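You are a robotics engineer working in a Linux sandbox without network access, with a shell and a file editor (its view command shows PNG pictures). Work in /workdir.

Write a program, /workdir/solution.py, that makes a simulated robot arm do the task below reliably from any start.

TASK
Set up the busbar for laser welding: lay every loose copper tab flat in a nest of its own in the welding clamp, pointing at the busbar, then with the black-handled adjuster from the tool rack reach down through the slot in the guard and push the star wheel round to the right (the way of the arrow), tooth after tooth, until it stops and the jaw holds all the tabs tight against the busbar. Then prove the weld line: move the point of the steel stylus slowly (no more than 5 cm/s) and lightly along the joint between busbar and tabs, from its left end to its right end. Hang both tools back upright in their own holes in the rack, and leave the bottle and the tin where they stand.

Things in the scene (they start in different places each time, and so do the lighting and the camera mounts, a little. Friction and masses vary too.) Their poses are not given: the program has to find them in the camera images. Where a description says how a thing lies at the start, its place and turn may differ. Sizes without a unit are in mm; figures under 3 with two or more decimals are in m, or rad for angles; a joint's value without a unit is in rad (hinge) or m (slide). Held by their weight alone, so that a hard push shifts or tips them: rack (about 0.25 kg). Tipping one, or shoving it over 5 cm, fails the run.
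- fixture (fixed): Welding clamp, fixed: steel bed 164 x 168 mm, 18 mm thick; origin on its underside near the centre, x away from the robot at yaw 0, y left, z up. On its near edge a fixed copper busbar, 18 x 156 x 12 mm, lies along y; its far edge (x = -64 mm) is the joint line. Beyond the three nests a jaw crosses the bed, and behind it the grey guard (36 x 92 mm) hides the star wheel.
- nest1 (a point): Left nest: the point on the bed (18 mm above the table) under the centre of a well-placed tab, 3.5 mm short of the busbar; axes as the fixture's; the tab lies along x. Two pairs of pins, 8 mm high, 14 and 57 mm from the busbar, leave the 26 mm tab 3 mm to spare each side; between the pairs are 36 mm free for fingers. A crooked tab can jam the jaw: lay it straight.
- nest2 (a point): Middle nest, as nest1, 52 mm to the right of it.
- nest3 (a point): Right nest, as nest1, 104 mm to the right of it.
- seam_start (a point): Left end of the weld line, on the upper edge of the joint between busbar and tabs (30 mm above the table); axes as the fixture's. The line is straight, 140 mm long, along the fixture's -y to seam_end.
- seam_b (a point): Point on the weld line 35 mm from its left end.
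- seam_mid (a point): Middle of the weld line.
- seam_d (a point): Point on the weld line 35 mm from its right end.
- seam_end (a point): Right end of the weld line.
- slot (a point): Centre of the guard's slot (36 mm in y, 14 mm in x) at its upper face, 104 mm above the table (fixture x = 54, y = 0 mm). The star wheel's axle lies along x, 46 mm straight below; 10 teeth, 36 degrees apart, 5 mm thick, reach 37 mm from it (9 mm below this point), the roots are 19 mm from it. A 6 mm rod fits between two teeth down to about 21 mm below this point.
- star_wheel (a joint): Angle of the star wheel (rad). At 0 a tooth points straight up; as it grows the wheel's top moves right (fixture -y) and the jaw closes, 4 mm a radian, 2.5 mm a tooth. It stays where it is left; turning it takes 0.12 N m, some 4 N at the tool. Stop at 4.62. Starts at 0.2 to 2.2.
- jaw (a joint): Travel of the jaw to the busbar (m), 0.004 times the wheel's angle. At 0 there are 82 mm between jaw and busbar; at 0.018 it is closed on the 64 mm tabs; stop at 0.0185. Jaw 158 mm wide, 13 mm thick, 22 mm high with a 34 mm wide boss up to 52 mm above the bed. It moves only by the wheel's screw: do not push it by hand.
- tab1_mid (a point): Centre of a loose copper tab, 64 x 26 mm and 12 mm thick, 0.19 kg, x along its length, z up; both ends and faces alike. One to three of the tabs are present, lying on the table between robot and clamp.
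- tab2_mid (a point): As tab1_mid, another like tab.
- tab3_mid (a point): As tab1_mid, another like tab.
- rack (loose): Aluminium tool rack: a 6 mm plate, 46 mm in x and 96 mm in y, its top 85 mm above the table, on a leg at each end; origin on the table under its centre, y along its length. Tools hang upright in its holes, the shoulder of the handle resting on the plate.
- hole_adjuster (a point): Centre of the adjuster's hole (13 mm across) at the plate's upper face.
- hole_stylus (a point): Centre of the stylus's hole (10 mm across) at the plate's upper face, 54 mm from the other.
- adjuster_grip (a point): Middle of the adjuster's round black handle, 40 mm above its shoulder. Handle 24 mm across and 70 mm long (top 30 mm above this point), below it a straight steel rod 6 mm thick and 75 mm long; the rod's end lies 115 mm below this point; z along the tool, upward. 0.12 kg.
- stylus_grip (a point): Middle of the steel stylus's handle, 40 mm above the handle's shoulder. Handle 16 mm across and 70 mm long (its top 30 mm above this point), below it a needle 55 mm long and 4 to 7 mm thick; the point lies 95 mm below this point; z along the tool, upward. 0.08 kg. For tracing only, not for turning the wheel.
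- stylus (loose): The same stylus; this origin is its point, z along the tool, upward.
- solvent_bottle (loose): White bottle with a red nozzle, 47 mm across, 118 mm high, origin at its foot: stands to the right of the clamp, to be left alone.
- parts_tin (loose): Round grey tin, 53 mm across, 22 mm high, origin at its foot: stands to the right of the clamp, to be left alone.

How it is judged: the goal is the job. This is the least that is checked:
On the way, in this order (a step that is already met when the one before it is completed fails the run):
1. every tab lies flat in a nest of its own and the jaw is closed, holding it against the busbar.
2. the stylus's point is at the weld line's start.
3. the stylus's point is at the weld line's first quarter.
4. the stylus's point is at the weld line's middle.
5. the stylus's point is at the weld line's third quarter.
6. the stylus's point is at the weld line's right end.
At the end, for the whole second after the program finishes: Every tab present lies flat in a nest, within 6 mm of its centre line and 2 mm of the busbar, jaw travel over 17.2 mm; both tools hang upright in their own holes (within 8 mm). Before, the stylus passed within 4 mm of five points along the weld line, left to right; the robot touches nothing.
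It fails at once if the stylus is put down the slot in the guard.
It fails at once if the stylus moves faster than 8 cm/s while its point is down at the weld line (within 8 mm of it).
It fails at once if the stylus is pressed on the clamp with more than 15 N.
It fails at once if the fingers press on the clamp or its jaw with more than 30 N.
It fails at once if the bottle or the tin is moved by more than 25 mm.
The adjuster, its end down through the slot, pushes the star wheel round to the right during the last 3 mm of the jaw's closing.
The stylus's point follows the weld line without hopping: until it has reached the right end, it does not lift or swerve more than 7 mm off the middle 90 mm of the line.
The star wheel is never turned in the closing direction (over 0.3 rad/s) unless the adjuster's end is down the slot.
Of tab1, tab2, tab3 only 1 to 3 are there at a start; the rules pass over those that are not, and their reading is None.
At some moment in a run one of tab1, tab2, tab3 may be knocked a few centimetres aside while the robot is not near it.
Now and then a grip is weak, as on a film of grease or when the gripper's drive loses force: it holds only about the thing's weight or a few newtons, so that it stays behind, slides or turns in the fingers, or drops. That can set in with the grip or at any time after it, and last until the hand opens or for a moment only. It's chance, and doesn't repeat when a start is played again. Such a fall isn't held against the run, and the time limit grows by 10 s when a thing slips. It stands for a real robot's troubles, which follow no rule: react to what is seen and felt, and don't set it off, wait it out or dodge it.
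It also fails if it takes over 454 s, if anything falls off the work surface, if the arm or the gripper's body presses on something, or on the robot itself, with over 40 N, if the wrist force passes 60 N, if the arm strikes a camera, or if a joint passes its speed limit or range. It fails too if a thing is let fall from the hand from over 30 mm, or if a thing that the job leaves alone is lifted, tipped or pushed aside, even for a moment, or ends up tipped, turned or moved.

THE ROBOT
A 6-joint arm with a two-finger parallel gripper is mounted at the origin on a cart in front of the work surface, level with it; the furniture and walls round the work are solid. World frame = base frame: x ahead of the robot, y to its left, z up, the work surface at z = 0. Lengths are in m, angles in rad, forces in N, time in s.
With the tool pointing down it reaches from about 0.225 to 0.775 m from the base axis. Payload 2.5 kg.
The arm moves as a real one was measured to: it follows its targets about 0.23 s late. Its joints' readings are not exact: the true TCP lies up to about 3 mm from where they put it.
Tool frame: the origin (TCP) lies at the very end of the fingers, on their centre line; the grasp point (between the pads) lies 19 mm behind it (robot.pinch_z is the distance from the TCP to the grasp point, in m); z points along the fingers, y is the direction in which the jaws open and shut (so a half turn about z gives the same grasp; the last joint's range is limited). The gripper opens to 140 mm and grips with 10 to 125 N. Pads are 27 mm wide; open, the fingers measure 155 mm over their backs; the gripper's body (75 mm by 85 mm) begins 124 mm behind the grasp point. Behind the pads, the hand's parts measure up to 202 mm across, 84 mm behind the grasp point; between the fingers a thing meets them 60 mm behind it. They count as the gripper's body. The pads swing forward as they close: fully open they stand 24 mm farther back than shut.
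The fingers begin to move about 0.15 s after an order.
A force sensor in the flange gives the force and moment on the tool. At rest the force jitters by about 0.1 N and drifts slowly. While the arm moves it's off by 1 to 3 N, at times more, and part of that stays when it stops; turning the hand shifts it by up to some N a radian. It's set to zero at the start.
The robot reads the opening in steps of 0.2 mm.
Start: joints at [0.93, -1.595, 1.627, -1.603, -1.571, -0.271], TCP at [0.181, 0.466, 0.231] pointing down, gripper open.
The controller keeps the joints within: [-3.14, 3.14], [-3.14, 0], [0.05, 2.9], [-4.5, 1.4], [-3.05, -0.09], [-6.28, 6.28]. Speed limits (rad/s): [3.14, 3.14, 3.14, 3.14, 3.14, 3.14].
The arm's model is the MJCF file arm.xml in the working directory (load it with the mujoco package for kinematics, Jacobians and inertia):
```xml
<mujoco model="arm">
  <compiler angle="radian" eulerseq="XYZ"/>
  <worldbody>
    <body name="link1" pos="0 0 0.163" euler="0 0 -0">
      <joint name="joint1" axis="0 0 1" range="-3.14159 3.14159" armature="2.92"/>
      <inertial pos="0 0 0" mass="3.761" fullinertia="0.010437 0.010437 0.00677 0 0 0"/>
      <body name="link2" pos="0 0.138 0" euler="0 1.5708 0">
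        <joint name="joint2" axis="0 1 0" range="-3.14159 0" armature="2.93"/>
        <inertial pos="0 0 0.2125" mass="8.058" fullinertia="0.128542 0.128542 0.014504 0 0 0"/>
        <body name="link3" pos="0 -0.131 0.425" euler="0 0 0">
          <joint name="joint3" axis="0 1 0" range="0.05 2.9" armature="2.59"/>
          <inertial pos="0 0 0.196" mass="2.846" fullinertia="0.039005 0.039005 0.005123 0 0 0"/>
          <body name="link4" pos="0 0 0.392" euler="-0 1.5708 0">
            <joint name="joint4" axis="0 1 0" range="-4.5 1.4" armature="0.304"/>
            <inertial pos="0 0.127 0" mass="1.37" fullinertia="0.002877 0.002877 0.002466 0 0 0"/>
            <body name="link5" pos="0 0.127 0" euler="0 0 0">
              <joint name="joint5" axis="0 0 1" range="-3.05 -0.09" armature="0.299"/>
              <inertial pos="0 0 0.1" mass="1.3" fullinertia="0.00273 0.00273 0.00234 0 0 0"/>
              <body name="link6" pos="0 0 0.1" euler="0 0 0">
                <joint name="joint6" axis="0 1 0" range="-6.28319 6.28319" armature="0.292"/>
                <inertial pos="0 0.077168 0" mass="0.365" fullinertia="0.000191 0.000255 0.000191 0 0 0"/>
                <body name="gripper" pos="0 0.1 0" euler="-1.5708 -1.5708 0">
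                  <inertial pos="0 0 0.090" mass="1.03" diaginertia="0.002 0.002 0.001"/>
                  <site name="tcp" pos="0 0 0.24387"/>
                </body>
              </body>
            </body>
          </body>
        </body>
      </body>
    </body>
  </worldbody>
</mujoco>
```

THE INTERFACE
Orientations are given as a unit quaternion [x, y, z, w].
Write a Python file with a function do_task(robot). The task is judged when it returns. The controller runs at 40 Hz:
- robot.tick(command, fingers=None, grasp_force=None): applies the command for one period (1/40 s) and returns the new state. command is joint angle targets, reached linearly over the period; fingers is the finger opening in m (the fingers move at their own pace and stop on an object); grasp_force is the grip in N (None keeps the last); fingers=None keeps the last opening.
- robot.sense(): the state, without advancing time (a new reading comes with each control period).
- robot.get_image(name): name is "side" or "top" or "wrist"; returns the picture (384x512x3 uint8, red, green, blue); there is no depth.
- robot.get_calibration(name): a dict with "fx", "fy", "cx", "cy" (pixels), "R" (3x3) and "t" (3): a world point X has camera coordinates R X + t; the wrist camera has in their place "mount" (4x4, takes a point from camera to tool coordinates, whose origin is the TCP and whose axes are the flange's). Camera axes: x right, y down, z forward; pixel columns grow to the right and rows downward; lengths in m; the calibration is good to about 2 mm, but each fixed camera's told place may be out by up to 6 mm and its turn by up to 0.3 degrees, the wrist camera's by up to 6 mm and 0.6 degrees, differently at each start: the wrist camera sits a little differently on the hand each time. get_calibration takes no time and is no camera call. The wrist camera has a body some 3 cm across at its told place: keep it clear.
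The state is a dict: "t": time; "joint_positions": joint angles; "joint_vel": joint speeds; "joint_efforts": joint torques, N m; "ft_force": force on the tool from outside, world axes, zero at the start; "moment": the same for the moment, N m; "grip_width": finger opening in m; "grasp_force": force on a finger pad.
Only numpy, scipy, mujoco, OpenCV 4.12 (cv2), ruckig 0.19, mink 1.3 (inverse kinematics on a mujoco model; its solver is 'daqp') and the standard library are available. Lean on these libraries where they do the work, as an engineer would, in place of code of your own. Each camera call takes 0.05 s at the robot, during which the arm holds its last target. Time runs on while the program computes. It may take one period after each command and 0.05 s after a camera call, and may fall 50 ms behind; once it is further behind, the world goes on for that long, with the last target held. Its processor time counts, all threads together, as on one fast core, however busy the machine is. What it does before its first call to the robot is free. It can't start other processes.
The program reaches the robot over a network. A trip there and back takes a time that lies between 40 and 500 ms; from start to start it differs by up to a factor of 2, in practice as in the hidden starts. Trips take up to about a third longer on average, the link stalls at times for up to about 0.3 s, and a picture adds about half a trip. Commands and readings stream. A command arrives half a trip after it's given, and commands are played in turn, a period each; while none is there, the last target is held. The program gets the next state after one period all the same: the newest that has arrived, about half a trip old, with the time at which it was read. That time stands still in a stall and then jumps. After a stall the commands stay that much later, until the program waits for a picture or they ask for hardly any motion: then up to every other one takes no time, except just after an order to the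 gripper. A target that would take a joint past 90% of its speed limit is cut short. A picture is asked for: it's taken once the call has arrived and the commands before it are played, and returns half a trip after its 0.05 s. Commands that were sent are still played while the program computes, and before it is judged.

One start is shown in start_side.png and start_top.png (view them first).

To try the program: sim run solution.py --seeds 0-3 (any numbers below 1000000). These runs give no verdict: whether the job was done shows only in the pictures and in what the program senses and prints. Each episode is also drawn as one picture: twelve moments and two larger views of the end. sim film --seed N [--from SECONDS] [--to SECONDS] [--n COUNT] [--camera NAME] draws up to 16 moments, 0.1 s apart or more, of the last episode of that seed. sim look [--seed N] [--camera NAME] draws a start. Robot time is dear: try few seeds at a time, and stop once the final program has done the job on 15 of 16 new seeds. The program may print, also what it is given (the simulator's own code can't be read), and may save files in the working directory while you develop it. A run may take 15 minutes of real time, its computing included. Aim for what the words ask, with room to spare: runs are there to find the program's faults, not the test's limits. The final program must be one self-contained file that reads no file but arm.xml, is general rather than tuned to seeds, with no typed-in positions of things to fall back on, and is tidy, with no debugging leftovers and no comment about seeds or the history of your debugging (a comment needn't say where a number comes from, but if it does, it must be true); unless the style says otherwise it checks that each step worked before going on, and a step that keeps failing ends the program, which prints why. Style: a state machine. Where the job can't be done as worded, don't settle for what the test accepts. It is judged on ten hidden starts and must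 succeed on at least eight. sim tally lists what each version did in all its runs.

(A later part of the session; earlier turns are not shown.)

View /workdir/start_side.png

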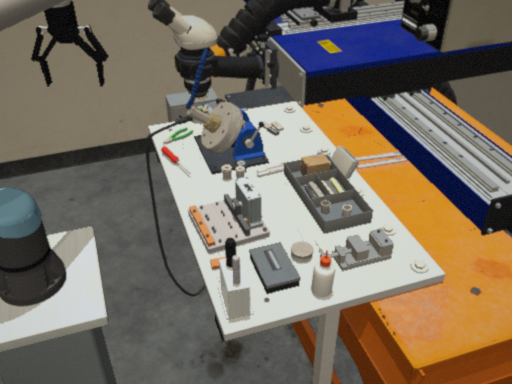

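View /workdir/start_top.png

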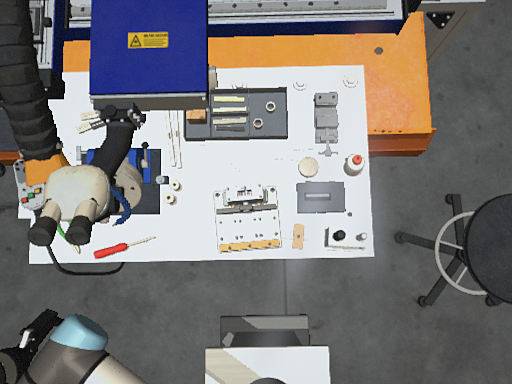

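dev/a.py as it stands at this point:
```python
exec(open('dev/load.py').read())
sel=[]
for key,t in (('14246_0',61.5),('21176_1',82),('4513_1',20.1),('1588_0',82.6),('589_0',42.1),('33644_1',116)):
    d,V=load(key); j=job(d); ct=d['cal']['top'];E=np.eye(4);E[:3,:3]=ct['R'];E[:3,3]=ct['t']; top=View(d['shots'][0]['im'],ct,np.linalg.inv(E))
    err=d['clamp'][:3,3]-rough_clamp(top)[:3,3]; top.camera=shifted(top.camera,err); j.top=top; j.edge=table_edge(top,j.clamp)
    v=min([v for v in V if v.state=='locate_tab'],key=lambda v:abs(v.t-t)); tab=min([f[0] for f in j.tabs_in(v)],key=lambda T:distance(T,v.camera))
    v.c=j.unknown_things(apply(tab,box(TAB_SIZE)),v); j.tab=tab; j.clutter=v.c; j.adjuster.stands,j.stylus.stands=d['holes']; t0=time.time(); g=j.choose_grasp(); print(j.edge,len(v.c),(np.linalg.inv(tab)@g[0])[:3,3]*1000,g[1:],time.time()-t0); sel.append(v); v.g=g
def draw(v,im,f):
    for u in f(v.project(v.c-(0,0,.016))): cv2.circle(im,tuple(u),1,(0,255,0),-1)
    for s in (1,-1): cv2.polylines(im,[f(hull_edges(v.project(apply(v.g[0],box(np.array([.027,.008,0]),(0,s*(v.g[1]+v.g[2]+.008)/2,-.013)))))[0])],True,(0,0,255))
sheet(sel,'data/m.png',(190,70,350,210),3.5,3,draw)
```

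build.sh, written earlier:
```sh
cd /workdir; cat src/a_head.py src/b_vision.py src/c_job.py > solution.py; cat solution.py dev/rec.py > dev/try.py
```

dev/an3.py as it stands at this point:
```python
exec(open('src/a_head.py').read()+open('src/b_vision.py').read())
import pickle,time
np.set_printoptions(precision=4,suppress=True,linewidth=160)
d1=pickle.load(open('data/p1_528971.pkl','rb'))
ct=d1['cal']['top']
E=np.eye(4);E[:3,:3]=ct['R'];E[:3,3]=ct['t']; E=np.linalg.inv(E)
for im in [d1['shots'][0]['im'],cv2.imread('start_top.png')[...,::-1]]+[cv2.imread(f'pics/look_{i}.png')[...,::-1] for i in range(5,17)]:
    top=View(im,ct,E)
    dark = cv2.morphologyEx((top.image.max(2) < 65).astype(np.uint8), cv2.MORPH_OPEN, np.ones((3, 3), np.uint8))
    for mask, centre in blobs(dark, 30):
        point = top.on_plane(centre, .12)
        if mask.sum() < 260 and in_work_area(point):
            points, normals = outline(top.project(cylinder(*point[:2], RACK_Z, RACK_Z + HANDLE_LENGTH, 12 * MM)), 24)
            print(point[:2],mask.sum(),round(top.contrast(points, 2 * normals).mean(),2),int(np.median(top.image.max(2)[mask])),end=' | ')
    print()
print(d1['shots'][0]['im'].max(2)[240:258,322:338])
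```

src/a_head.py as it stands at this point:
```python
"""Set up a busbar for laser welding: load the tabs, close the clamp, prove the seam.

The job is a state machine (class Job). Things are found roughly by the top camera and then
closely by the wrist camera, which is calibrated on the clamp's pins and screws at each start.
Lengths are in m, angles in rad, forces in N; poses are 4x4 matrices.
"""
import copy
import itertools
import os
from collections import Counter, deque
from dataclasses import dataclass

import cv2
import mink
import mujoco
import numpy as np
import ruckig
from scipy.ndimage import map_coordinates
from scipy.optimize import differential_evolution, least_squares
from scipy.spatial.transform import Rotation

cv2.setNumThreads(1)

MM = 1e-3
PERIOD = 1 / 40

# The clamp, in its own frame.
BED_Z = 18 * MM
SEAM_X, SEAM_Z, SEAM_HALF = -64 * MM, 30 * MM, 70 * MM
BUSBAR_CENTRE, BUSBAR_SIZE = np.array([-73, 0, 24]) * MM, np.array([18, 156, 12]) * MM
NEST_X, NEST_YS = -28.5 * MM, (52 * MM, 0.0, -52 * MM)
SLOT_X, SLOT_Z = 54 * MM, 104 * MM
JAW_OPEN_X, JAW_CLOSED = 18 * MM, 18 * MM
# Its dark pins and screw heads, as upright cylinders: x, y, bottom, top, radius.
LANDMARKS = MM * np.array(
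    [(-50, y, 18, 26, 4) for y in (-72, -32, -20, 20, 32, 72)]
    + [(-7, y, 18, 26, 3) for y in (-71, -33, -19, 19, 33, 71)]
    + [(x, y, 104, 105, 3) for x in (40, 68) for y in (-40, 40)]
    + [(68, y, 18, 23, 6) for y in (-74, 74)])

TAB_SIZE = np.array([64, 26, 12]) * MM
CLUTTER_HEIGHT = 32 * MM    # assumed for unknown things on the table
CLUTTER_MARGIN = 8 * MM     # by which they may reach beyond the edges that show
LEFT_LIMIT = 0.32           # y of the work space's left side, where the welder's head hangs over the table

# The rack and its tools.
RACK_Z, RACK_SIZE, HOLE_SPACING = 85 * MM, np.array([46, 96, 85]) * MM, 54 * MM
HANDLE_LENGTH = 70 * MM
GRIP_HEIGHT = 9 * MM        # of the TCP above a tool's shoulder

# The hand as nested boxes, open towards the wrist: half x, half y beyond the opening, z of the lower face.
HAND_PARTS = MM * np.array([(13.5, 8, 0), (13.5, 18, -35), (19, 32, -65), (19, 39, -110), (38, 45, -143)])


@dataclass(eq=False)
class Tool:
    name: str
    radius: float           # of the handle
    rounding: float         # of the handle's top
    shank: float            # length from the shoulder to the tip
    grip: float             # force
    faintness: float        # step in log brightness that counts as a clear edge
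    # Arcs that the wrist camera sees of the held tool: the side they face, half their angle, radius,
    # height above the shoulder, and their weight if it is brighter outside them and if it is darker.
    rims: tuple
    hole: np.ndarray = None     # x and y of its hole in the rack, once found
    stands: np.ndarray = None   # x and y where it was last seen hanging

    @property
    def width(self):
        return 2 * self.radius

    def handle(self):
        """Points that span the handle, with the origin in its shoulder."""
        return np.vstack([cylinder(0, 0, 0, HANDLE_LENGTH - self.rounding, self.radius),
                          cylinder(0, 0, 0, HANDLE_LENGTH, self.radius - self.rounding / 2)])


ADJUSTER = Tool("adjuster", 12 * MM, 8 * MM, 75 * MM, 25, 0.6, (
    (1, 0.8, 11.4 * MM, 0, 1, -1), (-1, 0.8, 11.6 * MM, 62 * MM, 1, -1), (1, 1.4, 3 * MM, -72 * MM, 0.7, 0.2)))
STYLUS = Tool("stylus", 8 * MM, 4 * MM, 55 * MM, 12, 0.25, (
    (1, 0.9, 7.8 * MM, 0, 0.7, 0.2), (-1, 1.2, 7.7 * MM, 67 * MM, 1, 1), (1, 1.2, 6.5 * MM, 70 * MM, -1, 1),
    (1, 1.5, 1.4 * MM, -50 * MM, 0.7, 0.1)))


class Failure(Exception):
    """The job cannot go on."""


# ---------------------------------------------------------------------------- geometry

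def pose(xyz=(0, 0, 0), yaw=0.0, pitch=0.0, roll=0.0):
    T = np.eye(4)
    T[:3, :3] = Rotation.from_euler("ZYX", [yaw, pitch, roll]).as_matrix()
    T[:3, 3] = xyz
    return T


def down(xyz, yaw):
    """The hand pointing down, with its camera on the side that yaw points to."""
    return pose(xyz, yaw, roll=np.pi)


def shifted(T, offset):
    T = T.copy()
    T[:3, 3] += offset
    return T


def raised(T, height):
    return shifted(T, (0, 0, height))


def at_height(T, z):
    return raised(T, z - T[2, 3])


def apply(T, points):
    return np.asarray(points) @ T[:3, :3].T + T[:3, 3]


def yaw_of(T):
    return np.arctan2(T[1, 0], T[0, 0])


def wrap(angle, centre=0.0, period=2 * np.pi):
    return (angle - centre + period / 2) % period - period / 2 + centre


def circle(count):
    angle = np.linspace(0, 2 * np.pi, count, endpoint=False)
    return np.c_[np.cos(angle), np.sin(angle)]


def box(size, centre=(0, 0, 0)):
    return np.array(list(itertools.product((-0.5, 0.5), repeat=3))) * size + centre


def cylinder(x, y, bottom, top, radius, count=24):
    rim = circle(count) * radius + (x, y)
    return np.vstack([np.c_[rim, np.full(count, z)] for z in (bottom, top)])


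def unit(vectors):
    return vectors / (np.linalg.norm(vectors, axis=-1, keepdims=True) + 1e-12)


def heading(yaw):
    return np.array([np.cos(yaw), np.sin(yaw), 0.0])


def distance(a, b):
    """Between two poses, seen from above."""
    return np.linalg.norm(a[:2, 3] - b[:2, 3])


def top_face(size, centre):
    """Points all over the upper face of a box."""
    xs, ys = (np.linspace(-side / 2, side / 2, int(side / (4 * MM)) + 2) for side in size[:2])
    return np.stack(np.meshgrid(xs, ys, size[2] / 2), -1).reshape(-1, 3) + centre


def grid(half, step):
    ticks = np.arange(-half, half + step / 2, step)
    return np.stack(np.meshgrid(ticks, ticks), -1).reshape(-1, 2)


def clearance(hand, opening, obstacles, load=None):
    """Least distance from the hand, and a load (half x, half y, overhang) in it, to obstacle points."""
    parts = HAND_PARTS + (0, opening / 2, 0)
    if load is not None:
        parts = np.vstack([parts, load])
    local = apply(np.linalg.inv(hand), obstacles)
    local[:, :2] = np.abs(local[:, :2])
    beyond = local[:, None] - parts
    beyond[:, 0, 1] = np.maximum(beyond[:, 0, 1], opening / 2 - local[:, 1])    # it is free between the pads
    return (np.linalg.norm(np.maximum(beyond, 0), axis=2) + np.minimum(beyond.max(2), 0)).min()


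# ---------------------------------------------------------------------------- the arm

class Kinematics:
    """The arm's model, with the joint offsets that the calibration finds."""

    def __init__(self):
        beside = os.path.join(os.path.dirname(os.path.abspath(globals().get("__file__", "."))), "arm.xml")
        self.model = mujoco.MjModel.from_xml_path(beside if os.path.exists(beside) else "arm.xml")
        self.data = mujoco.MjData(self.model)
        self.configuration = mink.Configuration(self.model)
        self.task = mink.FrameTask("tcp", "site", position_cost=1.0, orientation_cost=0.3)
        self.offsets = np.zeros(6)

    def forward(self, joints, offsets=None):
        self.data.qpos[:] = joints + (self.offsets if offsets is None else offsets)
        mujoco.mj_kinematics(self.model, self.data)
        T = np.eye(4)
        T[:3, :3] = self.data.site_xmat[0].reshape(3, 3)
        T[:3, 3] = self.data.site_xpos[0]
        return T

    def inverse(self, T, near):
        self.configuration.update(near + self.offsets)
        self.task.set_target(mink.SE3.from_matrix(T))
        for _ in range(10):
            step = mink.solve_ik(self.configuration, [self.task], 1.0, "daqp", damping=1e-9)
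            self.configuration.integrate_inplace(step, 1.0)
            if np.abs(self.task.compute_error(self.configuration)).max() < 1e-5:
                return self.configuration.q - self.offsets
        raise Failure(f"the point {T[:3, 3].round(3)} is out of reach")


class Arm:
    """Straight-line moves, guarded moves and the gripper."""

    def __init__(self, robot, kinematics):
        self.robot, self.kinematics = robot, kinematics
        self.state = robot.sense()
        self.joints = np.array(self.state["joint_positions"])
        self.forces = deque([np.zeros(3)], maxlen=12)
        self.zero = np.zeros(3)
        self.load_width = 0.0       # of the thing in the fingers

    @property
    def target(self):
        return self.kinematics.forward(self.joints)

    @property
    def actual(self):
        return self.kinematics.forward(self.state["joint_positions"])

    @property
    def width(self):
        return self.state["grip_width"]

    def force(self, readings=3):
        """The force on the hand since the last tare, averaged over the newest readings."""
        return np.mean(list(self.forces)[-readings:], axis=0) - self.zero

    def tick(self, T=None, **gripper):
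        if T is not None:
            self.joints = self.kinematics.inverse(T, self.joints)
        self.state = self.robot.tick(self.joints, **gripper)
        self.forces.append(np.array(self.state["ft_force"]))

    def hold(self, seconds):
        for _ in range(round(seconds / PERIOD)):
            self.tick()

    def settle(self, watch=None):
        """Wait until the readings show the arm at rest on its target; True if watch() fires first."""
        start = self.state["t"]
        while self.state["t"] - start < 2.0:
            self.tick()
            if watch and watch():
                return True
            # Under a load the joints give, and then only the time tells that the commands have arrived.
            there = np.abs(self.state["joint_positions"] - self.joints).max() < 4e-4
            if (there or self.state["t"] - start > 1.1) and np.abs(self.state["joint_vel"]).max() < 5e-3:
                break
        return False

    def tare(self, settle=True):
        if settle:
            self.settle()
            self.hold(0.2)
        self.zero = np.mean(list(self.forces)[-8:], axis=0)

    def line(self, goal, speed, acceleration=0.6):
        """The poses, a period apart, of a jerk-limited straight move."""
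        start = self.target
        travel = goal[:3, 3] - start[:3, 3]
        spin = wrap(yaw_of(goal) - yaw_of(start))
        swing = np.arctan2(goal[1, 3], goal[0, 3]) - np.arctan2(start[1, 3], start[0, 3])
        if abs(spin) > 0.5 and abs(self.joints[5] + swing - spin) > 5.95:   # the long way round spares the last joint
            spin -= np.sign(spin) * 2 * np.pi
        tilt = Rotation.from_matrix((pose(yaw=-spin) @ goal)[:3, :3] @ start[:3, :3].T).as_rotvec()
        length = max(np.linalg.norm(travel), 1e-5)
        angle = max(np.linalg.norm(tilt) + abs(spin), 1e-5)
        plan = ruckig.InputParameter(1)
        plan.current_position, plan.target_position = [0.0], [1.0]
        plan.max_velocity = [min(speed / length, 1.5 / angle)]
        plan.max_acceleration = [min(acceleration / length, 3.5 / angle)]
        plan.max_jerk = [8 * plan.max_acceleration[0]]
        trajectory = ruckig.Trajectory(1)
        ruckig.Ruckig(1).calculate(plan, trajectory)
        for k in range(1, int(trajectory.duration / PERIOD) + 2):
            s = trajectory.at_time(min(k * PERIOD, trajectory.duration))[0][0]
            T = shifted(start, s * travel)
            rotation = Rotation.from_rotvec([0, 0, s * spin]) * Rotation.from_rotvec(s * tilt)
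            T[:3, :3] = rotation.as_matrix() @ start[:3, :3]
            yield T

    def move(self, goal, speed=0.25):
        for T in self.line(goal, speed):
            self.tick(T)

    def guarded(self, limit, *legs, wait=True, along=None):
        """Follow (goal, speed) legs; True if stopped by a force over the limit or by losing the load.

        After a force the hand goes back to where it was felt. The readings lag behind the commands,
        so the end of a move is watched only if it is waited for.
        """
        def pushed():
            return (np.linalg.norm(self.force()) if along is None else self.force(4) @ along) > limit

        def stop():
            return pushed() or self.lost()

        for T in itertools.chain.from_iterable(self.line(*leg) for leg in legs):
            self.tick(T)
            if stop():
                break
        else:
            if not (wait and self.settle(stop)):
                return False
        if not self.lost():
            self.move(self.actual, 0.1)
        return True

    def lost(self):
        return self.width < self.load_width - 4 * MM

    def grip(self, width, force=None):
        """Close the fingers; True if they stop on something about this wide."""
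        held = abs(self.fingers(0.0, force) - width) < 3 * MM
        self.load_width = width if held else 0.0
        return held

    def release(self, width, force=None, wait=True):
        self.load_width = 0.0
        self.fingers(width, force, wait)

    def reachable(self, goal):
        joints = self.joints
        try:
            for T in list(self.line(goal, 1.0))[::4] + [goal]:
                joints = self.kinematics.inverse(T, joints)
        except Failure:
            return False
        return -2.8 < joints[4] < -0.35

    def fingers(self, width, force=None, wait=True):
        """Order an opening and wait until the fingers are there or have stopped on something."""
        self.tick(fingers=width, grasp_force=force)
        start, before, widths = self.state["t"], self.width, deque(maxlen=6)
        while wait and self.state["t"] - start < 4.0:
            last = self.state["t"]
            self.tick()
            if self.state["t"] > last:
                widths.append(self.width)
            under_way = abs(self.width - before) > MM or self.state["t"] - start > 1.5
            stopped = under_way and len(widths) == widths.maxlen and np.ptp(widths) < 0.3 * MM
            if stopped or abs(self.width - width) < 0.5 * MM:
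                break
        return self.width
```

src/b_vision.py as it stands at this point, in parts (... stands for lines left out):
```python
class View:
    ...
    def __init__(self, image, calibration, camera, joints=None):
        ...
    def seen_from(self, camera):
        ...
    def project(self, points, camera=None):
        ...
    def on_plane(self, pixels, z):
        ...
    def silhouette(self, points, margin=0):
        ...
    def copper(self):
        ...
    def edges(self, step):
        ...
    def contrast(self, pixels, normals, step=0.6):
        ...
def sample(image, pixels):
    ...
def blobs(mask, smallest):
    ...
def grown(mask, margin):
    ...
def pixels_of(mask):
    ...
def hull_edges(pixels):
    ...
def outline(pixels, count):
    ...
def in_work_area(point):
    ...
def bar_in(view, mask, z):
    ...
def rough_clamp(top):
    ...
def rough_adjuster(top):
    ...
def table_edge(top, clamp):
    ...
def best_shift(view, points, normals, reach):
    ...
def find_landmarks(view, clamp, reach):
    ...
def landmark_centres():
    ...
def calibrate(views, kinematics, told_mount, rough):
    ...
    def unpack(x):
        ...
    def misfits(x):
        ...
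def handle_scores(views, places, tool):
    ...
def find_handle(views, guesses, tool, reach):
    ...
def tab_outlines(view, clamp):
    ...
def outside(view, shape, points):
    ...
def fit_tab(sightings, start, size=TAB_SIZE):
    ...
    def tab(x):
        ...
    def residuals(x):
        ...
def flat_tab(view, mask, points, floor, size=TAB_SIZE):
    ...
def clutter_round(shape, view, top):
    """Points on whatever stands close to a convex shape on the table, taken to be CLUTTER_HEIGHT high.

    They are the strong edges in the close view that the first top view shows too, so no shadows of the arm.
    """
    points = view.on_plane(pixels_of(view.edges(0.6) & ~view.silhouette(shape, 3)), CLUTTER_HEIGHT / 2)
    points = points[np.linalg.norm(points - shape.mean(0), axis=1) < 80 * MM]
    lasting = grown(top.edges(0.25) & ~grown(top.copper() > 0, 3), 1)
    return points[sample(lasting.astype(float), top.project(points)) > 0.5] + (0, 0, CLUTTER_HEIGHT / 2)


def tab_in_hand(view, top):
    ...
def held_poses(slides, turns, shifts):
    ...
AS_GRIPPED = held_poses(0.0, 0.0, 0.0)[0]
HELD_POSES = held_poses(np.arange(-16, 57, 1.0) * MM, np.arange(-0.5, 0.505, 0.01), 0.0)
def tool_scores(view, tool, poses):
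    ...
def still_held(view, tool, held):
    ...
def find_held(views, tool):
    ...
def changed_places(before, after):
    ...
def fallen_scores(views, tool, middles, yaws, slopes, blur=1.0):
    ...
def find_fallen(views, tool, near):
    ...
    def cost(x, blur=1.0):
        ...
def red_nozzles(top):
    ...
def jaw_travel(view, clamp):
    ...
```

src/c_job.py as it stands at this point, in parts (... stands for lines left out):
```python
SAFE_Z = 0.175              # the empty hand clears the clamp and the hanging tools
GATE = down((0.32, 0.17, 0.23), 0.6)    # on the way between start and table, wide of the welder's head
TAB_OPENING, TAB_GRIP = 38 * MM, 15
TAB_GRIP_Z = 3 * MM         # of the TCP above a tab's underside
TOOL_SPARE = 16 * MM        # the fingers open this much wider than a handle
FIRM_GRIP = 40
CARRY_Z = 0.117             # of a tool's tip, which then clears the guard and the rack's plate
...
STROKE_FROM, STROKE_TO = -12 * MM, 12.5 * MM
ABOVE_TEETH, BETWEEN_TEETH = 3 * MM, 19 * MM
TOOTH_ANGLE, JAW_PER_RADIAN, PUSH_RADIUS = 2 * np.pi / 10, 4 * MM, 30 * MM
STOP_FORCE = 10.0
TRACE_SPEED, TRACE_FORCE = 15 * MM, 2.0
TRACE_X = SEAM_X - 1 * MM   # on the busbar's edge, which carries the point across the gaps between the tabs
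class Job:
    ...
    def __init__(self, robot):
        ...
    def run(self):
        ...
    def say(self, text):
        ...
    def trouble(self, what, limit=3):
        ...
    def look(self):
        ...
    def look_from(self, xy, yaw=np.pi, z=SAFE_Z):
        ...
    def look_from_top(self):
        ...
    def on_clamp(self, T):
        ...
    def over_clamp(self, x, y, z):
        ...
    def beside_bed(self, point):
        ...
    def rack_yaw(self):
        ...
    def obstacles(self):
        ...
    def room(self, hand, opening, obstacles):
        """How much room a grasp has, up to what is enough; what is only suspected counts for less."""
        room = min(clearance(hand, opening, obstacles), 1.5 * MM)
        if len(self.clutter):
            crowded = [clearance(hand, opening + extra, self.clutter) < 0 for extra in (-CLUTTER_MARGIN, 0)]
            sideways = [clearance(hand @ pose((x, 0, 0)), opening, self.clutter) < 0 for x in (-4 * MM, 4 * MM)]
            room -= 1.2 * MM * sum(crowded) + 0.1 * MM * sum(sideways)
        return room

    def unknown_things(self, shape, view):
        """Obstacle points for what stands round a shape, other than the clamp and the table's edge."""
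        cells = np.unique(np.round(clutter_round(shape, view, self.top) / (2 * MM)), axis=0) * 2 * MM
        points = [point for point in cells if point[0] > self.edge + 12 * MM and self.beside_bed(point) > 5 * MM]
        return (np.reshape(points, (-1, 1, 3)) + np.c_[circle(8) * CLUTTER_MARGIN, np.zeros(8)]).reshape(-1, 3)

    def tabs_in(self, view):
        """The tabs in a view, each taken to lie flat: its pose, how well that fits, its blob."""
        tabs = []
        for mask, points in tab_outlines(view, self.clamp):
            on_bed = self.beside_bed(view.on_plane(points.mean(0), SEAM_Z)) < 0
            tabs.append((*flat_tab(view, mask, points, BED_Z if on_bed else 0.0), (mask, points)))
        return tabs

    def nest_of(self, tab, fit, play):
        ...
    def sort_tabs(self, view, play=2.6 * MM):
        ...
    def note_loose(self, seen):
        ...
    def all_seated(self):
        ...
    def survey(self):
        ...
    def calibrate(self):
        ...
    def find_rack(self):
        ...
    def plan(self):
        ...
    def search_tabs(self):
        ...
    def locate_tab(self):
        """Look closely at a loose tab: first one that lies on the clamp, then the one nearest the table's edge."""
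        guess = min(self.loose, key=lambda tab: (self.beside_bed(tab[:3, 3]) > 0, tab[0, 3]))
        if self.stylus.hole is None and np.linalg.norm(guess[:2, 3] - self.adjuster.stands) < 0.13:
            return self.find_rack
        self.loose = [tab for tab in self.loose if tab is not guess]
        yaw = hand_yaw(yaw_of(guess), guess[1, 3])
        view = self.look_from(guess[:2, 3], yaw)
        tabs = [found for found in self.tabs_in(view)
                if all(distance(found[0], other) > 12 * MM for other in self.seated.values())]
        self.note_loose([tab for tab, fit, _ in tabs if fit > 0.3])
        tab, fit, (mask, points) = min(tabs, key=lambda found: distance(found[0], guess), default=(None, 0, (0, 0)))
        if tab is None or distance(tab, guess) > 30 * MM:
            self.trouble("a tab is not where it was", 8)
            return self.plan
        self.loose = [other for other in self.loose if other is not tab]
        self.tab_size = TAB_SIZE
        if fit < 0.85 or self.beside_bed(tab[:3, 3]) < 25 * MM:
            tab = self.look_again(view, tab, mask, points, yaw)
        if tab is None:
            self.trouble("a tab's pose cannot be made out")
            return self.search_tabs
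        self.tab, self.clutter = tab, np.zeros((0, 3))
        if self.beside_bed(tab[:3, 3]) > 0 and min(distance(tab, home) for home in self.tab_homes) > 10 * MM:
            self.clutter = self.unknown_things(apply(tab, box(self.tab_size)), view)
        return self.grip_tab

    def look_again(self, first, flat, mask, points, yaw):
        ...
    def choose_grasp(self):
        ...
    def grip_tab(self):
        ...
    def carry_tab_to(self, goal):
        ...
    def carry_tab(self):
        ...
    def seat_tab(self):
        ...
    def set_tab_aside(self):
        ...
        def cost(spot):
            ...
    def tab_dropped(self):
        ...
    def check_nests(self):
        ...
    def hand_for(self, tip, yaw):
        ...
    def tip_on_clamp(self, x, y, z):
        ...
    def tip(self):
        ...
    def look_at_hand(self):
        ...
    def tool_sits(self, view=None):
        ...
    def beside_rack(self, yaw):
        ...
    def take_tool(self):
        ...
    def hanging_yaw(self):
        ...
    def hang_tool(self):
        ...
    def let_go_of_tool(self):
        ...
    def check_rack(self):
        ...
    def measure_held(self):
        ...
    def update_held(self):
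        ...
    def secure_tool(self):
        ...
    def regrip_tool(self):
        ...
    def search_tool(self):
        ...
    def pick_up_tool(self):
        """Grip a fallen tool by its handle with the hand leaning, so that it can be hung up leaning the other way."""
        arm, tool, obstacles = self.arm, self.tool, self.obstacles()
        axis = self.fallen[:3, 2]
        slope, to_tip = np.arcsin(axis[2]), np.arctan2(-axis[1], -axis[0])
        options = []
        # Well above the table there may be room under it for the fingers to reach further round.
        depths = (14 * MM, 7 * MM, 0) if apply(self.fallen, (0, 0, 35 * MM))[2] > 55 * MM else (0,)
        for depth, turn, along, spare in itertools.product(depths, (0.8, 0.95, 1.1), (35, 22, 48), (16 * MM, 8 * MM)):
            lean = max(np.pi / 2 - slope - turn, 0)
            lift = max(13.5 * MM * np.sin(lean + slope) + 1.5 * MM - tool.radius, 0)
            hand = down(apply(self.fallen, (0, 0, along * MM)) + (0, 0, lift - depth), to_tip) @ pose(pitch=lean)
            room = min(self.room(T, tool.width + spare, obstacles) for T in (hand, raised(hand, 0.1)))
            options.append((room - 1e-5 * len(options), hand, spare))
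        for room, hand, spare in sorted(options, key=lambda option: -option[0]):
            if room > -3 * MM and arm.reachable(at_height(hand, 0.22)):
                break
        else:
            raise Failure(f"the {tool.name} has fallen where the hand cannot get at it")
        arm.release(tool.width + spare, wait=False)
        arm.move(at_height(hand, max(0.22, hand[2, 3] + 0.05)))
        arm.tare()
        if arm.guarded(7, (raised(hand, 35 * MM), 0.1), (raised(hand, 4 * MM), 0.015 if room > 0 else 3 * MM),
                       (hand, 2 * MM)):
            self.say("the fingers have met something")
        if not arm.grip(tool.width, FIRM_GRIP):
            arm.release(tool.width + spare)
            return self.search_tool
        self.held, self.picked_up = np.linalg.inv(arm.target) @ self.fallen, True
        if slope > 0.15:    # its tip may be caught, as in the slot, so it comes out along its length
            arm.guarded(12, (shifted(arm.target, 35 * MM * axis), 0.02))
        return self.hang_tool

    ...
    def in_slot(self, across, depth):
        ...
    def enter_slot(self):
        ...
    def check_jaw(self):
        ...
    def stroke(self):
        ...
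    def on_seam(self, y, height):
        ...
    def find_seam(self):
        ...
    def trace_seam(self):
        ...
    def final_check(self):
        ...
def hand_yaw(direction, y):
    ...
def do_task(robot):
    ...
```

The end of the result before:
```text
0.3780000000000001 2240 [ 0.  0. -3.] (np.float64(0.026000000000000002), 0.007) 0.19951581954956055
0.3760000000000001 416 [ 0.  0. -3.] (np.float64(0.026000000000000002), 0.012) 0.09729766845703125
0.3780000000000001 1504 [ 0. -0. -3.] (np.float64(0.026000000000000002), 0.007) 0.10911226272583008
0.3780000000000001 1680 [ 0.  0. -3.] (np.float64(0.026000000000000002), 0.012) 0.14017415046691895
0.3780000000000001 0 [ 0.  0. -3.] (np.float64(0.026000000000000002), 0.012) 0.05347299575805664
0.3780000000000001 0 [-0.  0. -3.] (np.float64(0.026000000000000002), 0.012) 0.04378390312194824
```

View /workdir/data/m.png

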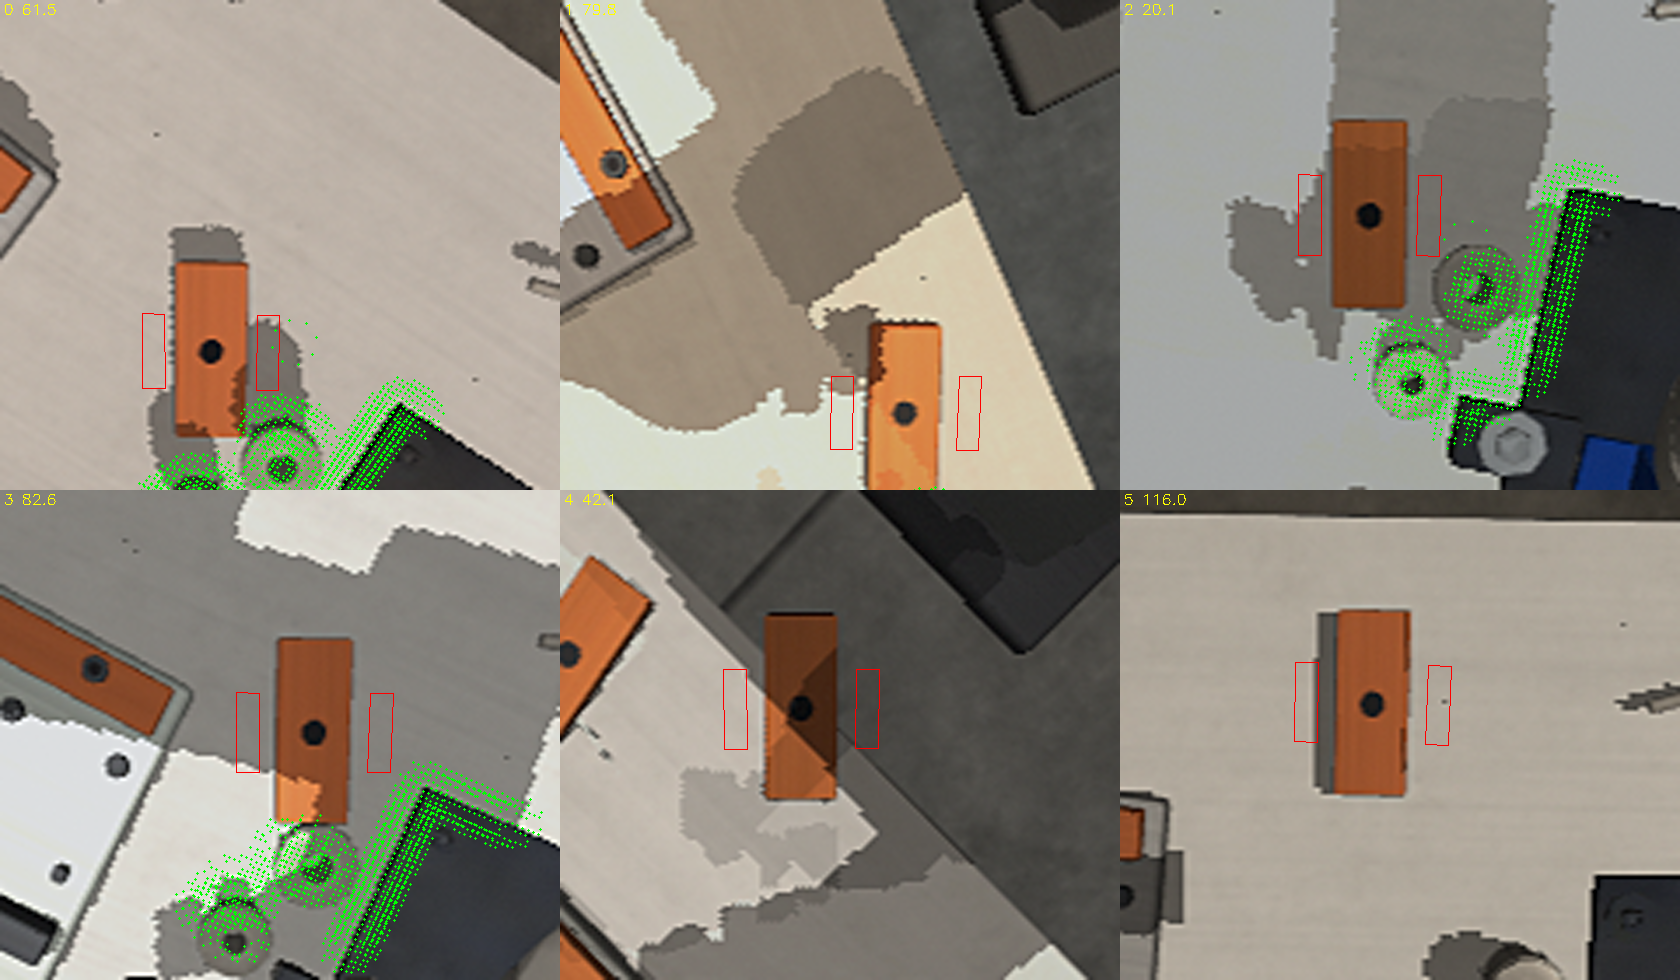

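```bash
cd /workdir; python3 - <<'E'
s=open('src/a_head.py').read()
a=s.index("CLUTTER_HEIGHT ="); b=s.index("LEFT_LIMIT =")
s=s[:a]+"CLUTTER_Z = 20 * MM         # assumed height of the edges of unknown things on the table\nCLUTTER_MARGIN = 13 * MM    # by which such things may reach beyond the edges that show\n"+s[b:]
open('src/a_head.py','w').write(s)
s=open('src/b_vision.py').read()
s=s.replace(", taken to be CLUTTER_HEIGHT high","").replace(" + (0, 0, CLUTTER_HEIGHT / 2)","").replace("CLUTTER_HEIGHT / 2","CLUTTER_Z")
open('src/b_vision.py','w').write(s)
s=open('src/c_job.py').read()
a=s.index("            crowded ="); b=s.index("        return room\n")
s=s[:a]+"            room -= 0.3 * max(CLUTTER_MARGIN - clearance(hand, opening, self.clutter), 0)\n"+s[b:]
a=s.index("        cells = np.unique"); b=s.index("    def tabs_in")
s=s[:a]+'''        return np.array([point for point in clutter_round(shape, view, self.top)
                         if point[0] > self.edge + 12 * MM and self.beside_bed(point) > 5 * MM])

'''+s[b:]
s=s.replace("if room > -3 * MM and arm.reachable","if room > -1.8 * MM and arm.reachable").replace("0.015 if room > 0 else 3 * MM","0.015 if room > 0 else 2 * MM")
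s=s.replace("self.tab, self.clutter = tab, np.zeros((0, 3))","self.tab, self.clutter = tab, []")
open('src/c_job.py','w').write(s)
s=open('dev/inject.py').read(); tail=s[s.index("FAULTS={4513"):]
tail=tail.replace("FAULTS={4513:[('stroke',2,150,0.0245,9999),('trace_seam',1,200,0.0165,9999)]}","FAULTS={}")
tail=tail.replace("TODO={33644:['pins','busbar','askew','edge','rack','bed'],21176:['wall','clampside']}","TODO={23970:['pins','cyl','bed'],21176:['edge','rack','clampside']}")
tail=tail.replace("down((0.43,0.1,0.016),np.pi)","down((0.42,0.0,0.016),np.pi)").replace("(0.43,0.1,0.005),np.pi)","(0.42,0.03,0.005),np.pi)").replace("(0.43,0.1,0.0105),np.pi/2)@pose(pitch=.55)","(0.42,0.03,0.007),np.pi/2)@pose(pitch=.35)").replace("(0.43,0.1,0.0155),np.pi/2)@pose(pitch=-.85)","(0.42,0.03,0.016),np.pi/2)@pose(pitch=-1.0)").replace("down((0.42,0.0,0.016),np.pi)","down((0.42,0.03,0.016),np.pi)")
tail=tail.replace("    if what=='wall': g=down((0.44,0.265,0.005),1.3*np.pi)\n","    if what=='cyl': g=down((0.49,0.2,0.005),np.pi)\n")
tail=tail.replace("if k==23970:","if k in (33644,4513):").replace("_key(self)==23970","_key(self) in (33644,4513)")
a=tail.index("    arm.move(self.beside_rack"); b=tail.index("    arm.move(at_height(arm.target,.24))")
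tail=tail[:a]+'''    arm.move(self.beside_rack(self.rack_yaw))
    p,yaw={(33644,1):((0.415,-0.07),np.pi/2),(33644,2):((0.42,0.12),-np.pi/2),(4513,1):((0.425,0.1),-np.pi/2-.1),(4513,2):((0.42,-0.05),np.pi/2)}[_key(self),self.n]
    g=pose((*p,0.003),yaw%(2*np.pi))@pose(pitch=.6)@pose((0,0,self.tool.shank))@np.linalg.inv(self.held)
'''+tail[b:]
tail=tail.replace("self.seated={0:pose((0,0,0))}; self.loose=[]","self.seated={0:pose((0,0,0))}; self.loose=[]; self.tab_homes=self.tab_homes[:1]")
open('dev/tail.py','w').write(tail)
E
sh dev/build.sh; python3 dev/a.py; cat dev/try.py dev/tail.py > dev/inject.py; time sim run dev/inject.py --seeds 2,3,6,8
```

```text
0.3780000000000001 465 [ 0.  0. -3.] (np.float64(0.026000000000000002), 0.007) 0.058077335357666016
0.3760000000000001 94 [ 0.  0. -3.] (np.float64(0.026000000000000002), 0.012) 0.05239725112915039
0.3780000000000001 345 [18.  0. -3.] (np.float64(0.026000000000000002), 0.012) 0.06004810333251953
0.3780000000000001 327 [ 0.  0. -3.] (np.float64(0.026000000000000002), 0.007) 0.06234455108642578
0.3780000000000001 0 [ 0.  0. -3.] (np.float64(0.026000000000000002), 0.012) 0.05476498603820801
0.3780000000000001 0 [-0.  0. -3.] (np.float64(0.026000000000000002), 0.012) 0.04936647415161133
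seed 2: ran (108.82 s, 1.9 s of it while the program computed)
  peaks (forces smoothed over 0.04 s; joint_speed as a share of its limit): {'wrist_N': 4.65, 'joint_speed': 0.68}
  printed:
    KEY 33644_2
       0.0 s  survey: 1 tabs
      14.3 s  calibrate: clamp at [0.5515 0.0271], yaw -0.110, jaw travel 5.7 mm
      21.8 s  find_rack: adjuster [ 0.439  -0.1659] (0.97), stylus [ 0.424  -0.2179] (0.99)
      40.7 s  secure_tool: the adjuster has slipped or struck something
      44.2 s  check_rack: adjuster [ 4. -7.] 0.10
      44.2 s  check_rack: stylus [0.4 0. ] 0.99
      47.4 s  check_rack: adjuster [ 4.4 -7. ] 0.11
      47.4 s  search_tool: the adjuster is not in the rack
      64.1 s  search_tool: near [0.415 0.018 0.02 ]: [0.4159 0.0001 0.012 ] [0. 1. 0.] score 0.80
      76.0 s  search_tool: the adjuster is not in the rack
      94.8 s  search_tool: near [0.416 0.018 0.02 ]: [0.4163 0.0002 0.012 ] [0. 1. 0.] score 0.80
     107.1 s  search_tool: the adjuster is not in the rack
     107.1 s  search_tool: giving up: the adjuster is not in the rack (3 times)
    wall 205 cpu 12
seed 3: ran (136.62 s, 0.87 s of it while the program computed)
  peaks (forces smoothed over 0.04 s; joint_speed as a share of its limit): {'wrist_N': 3.7, 'joint_speed': 0.58}
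  printed:
    KEY 23970_3
       0.0 s  survey: 1 tabs
      12.9 s  calibrate: clamp at [0.4885 0.0301], yaw 0.013, jaw travel 6.7 mm
    DEPOSIT pins
      30.9 s  check_nests: 0 of 1 tabs seated
      49.6 s  set_tab_aside: a tab had to be laid aside
      54.7 s  locate_tab: a tab is not where it was
    DEPOSIT cyl
      74.6 s  check_nests: 0 of 1 tabs seated
    DEPOSIT bed
      93.4 s  check_nests: 0 of 1 tabs seated
     114.8 s  set_tab_aside: a tab had to be laid aside
     135.1 s  check_nests: 1 of 1 tabs seated
    wall 279 cpu 13
seed 6: ran (108.54 s, 2.17 s of it while the program computed)
  peaks (forces smoothed over 0.04 s; joint_speed as a share of its limit): {'wrist_N': 4.3, 'joint_speed': 0.65}
  printed:
    KEY 4513_2
       0.0 s  survey: 1 tabs
      14.1 s  calibrate: clamp at [0.5552 0.0243], yaw -0.036, jaw travel 3.3 mm
      21.4 s  find_rack: adjuster [ 0.4419 -0.1593] (0.99), stylus [ 0.436  -0.2129] (1.00)
      41.3 s  secure_tool: the adjuster has slipped or struck something
      46.5 s  check_rack: adjuster [ 4.6 -7. ] 0.06
      46.5 s  check_rack: stylus [0.2 0. ] 1.00
      49.7 s  check_rack: adjuster [ 5.2 -6. ] 0.06
      49.7 s  search_tool: the adjuster is not in the rack
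      66.1 s  search_tool: near [0.416 0.006 0.02 ]: [0.4187 0.0396 0.012 ] [-0.06 -1.    0.  ] score 0.77
      78.2 s  search_tool: the adjuster is not in the rack
      94.6 s  search_tool: near [0.416 0.007 0.02 ]: [0.4196 0.0395 0.012 ] [-0.09 -1.    0.  ] score 0.77
     106.9 s  search_tool: the adjuster is not in the rack
     106.9 s  search_tool: giving up: the adjuster is not in the rack (3 times)
    wall 220 cpu 14
seed 8: stopped at 39.99 s: the arm or the gripper's body pressed on something with over 40 N (arm wrist2 on laser_head_c25) (39.99 s, 0.26 s of it while the program computed)
  peaks (forces smoothed over 0.04 s; joint_speed as a share of its limit): {'wrist_N': 36.93, 'joint_speed': 0.49}
  printed:
    KEY 21176_3
       0.0 s  survey: 3 tabs
      14.3 s  calibrate: clamp at [0.5609 0.0762], yaw 0.055, jaw travel 7.0 mm
    DEPOSIT edge
    wall 98 cpu 4
seed 2 drawn, picture: /workdir/pics/film_30_2.png
seed 3 drawn, picture: /workdir/pics/film_30_3.png
seed 6 drawn, picture: /workdir/pics/film_30_6.png
seed 8 drawn, picture: /workdir/pics/film_30_8.png
4 run
Traceback (most recent call last):
  File "/workdir/dev/a.py", line 11, in <module>
    sheet(sel,'data/m.png',(190,70,350,210),3.5,3,draw)
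    ~~~~~^^^^^^^^^^^^^^^^^^^^^^^^^^^^^^^^^^^^^^^^^^^^^^
  File "<string>", line 16, in sheet
  File "/workdir/dev/a.py", line 9, in draw
    for u in f(v.project(v.c-(0,0,.016))): cv2.circle(im,tuple(u),1,(0,255,0),-1)
                         ~~~^~~~~~~~~~~
ValueError: operands could not be broadcast together with shapes (0,) (3,) 

real	5m0.819s
user	0m0.044s
sys	0m0.022s
```

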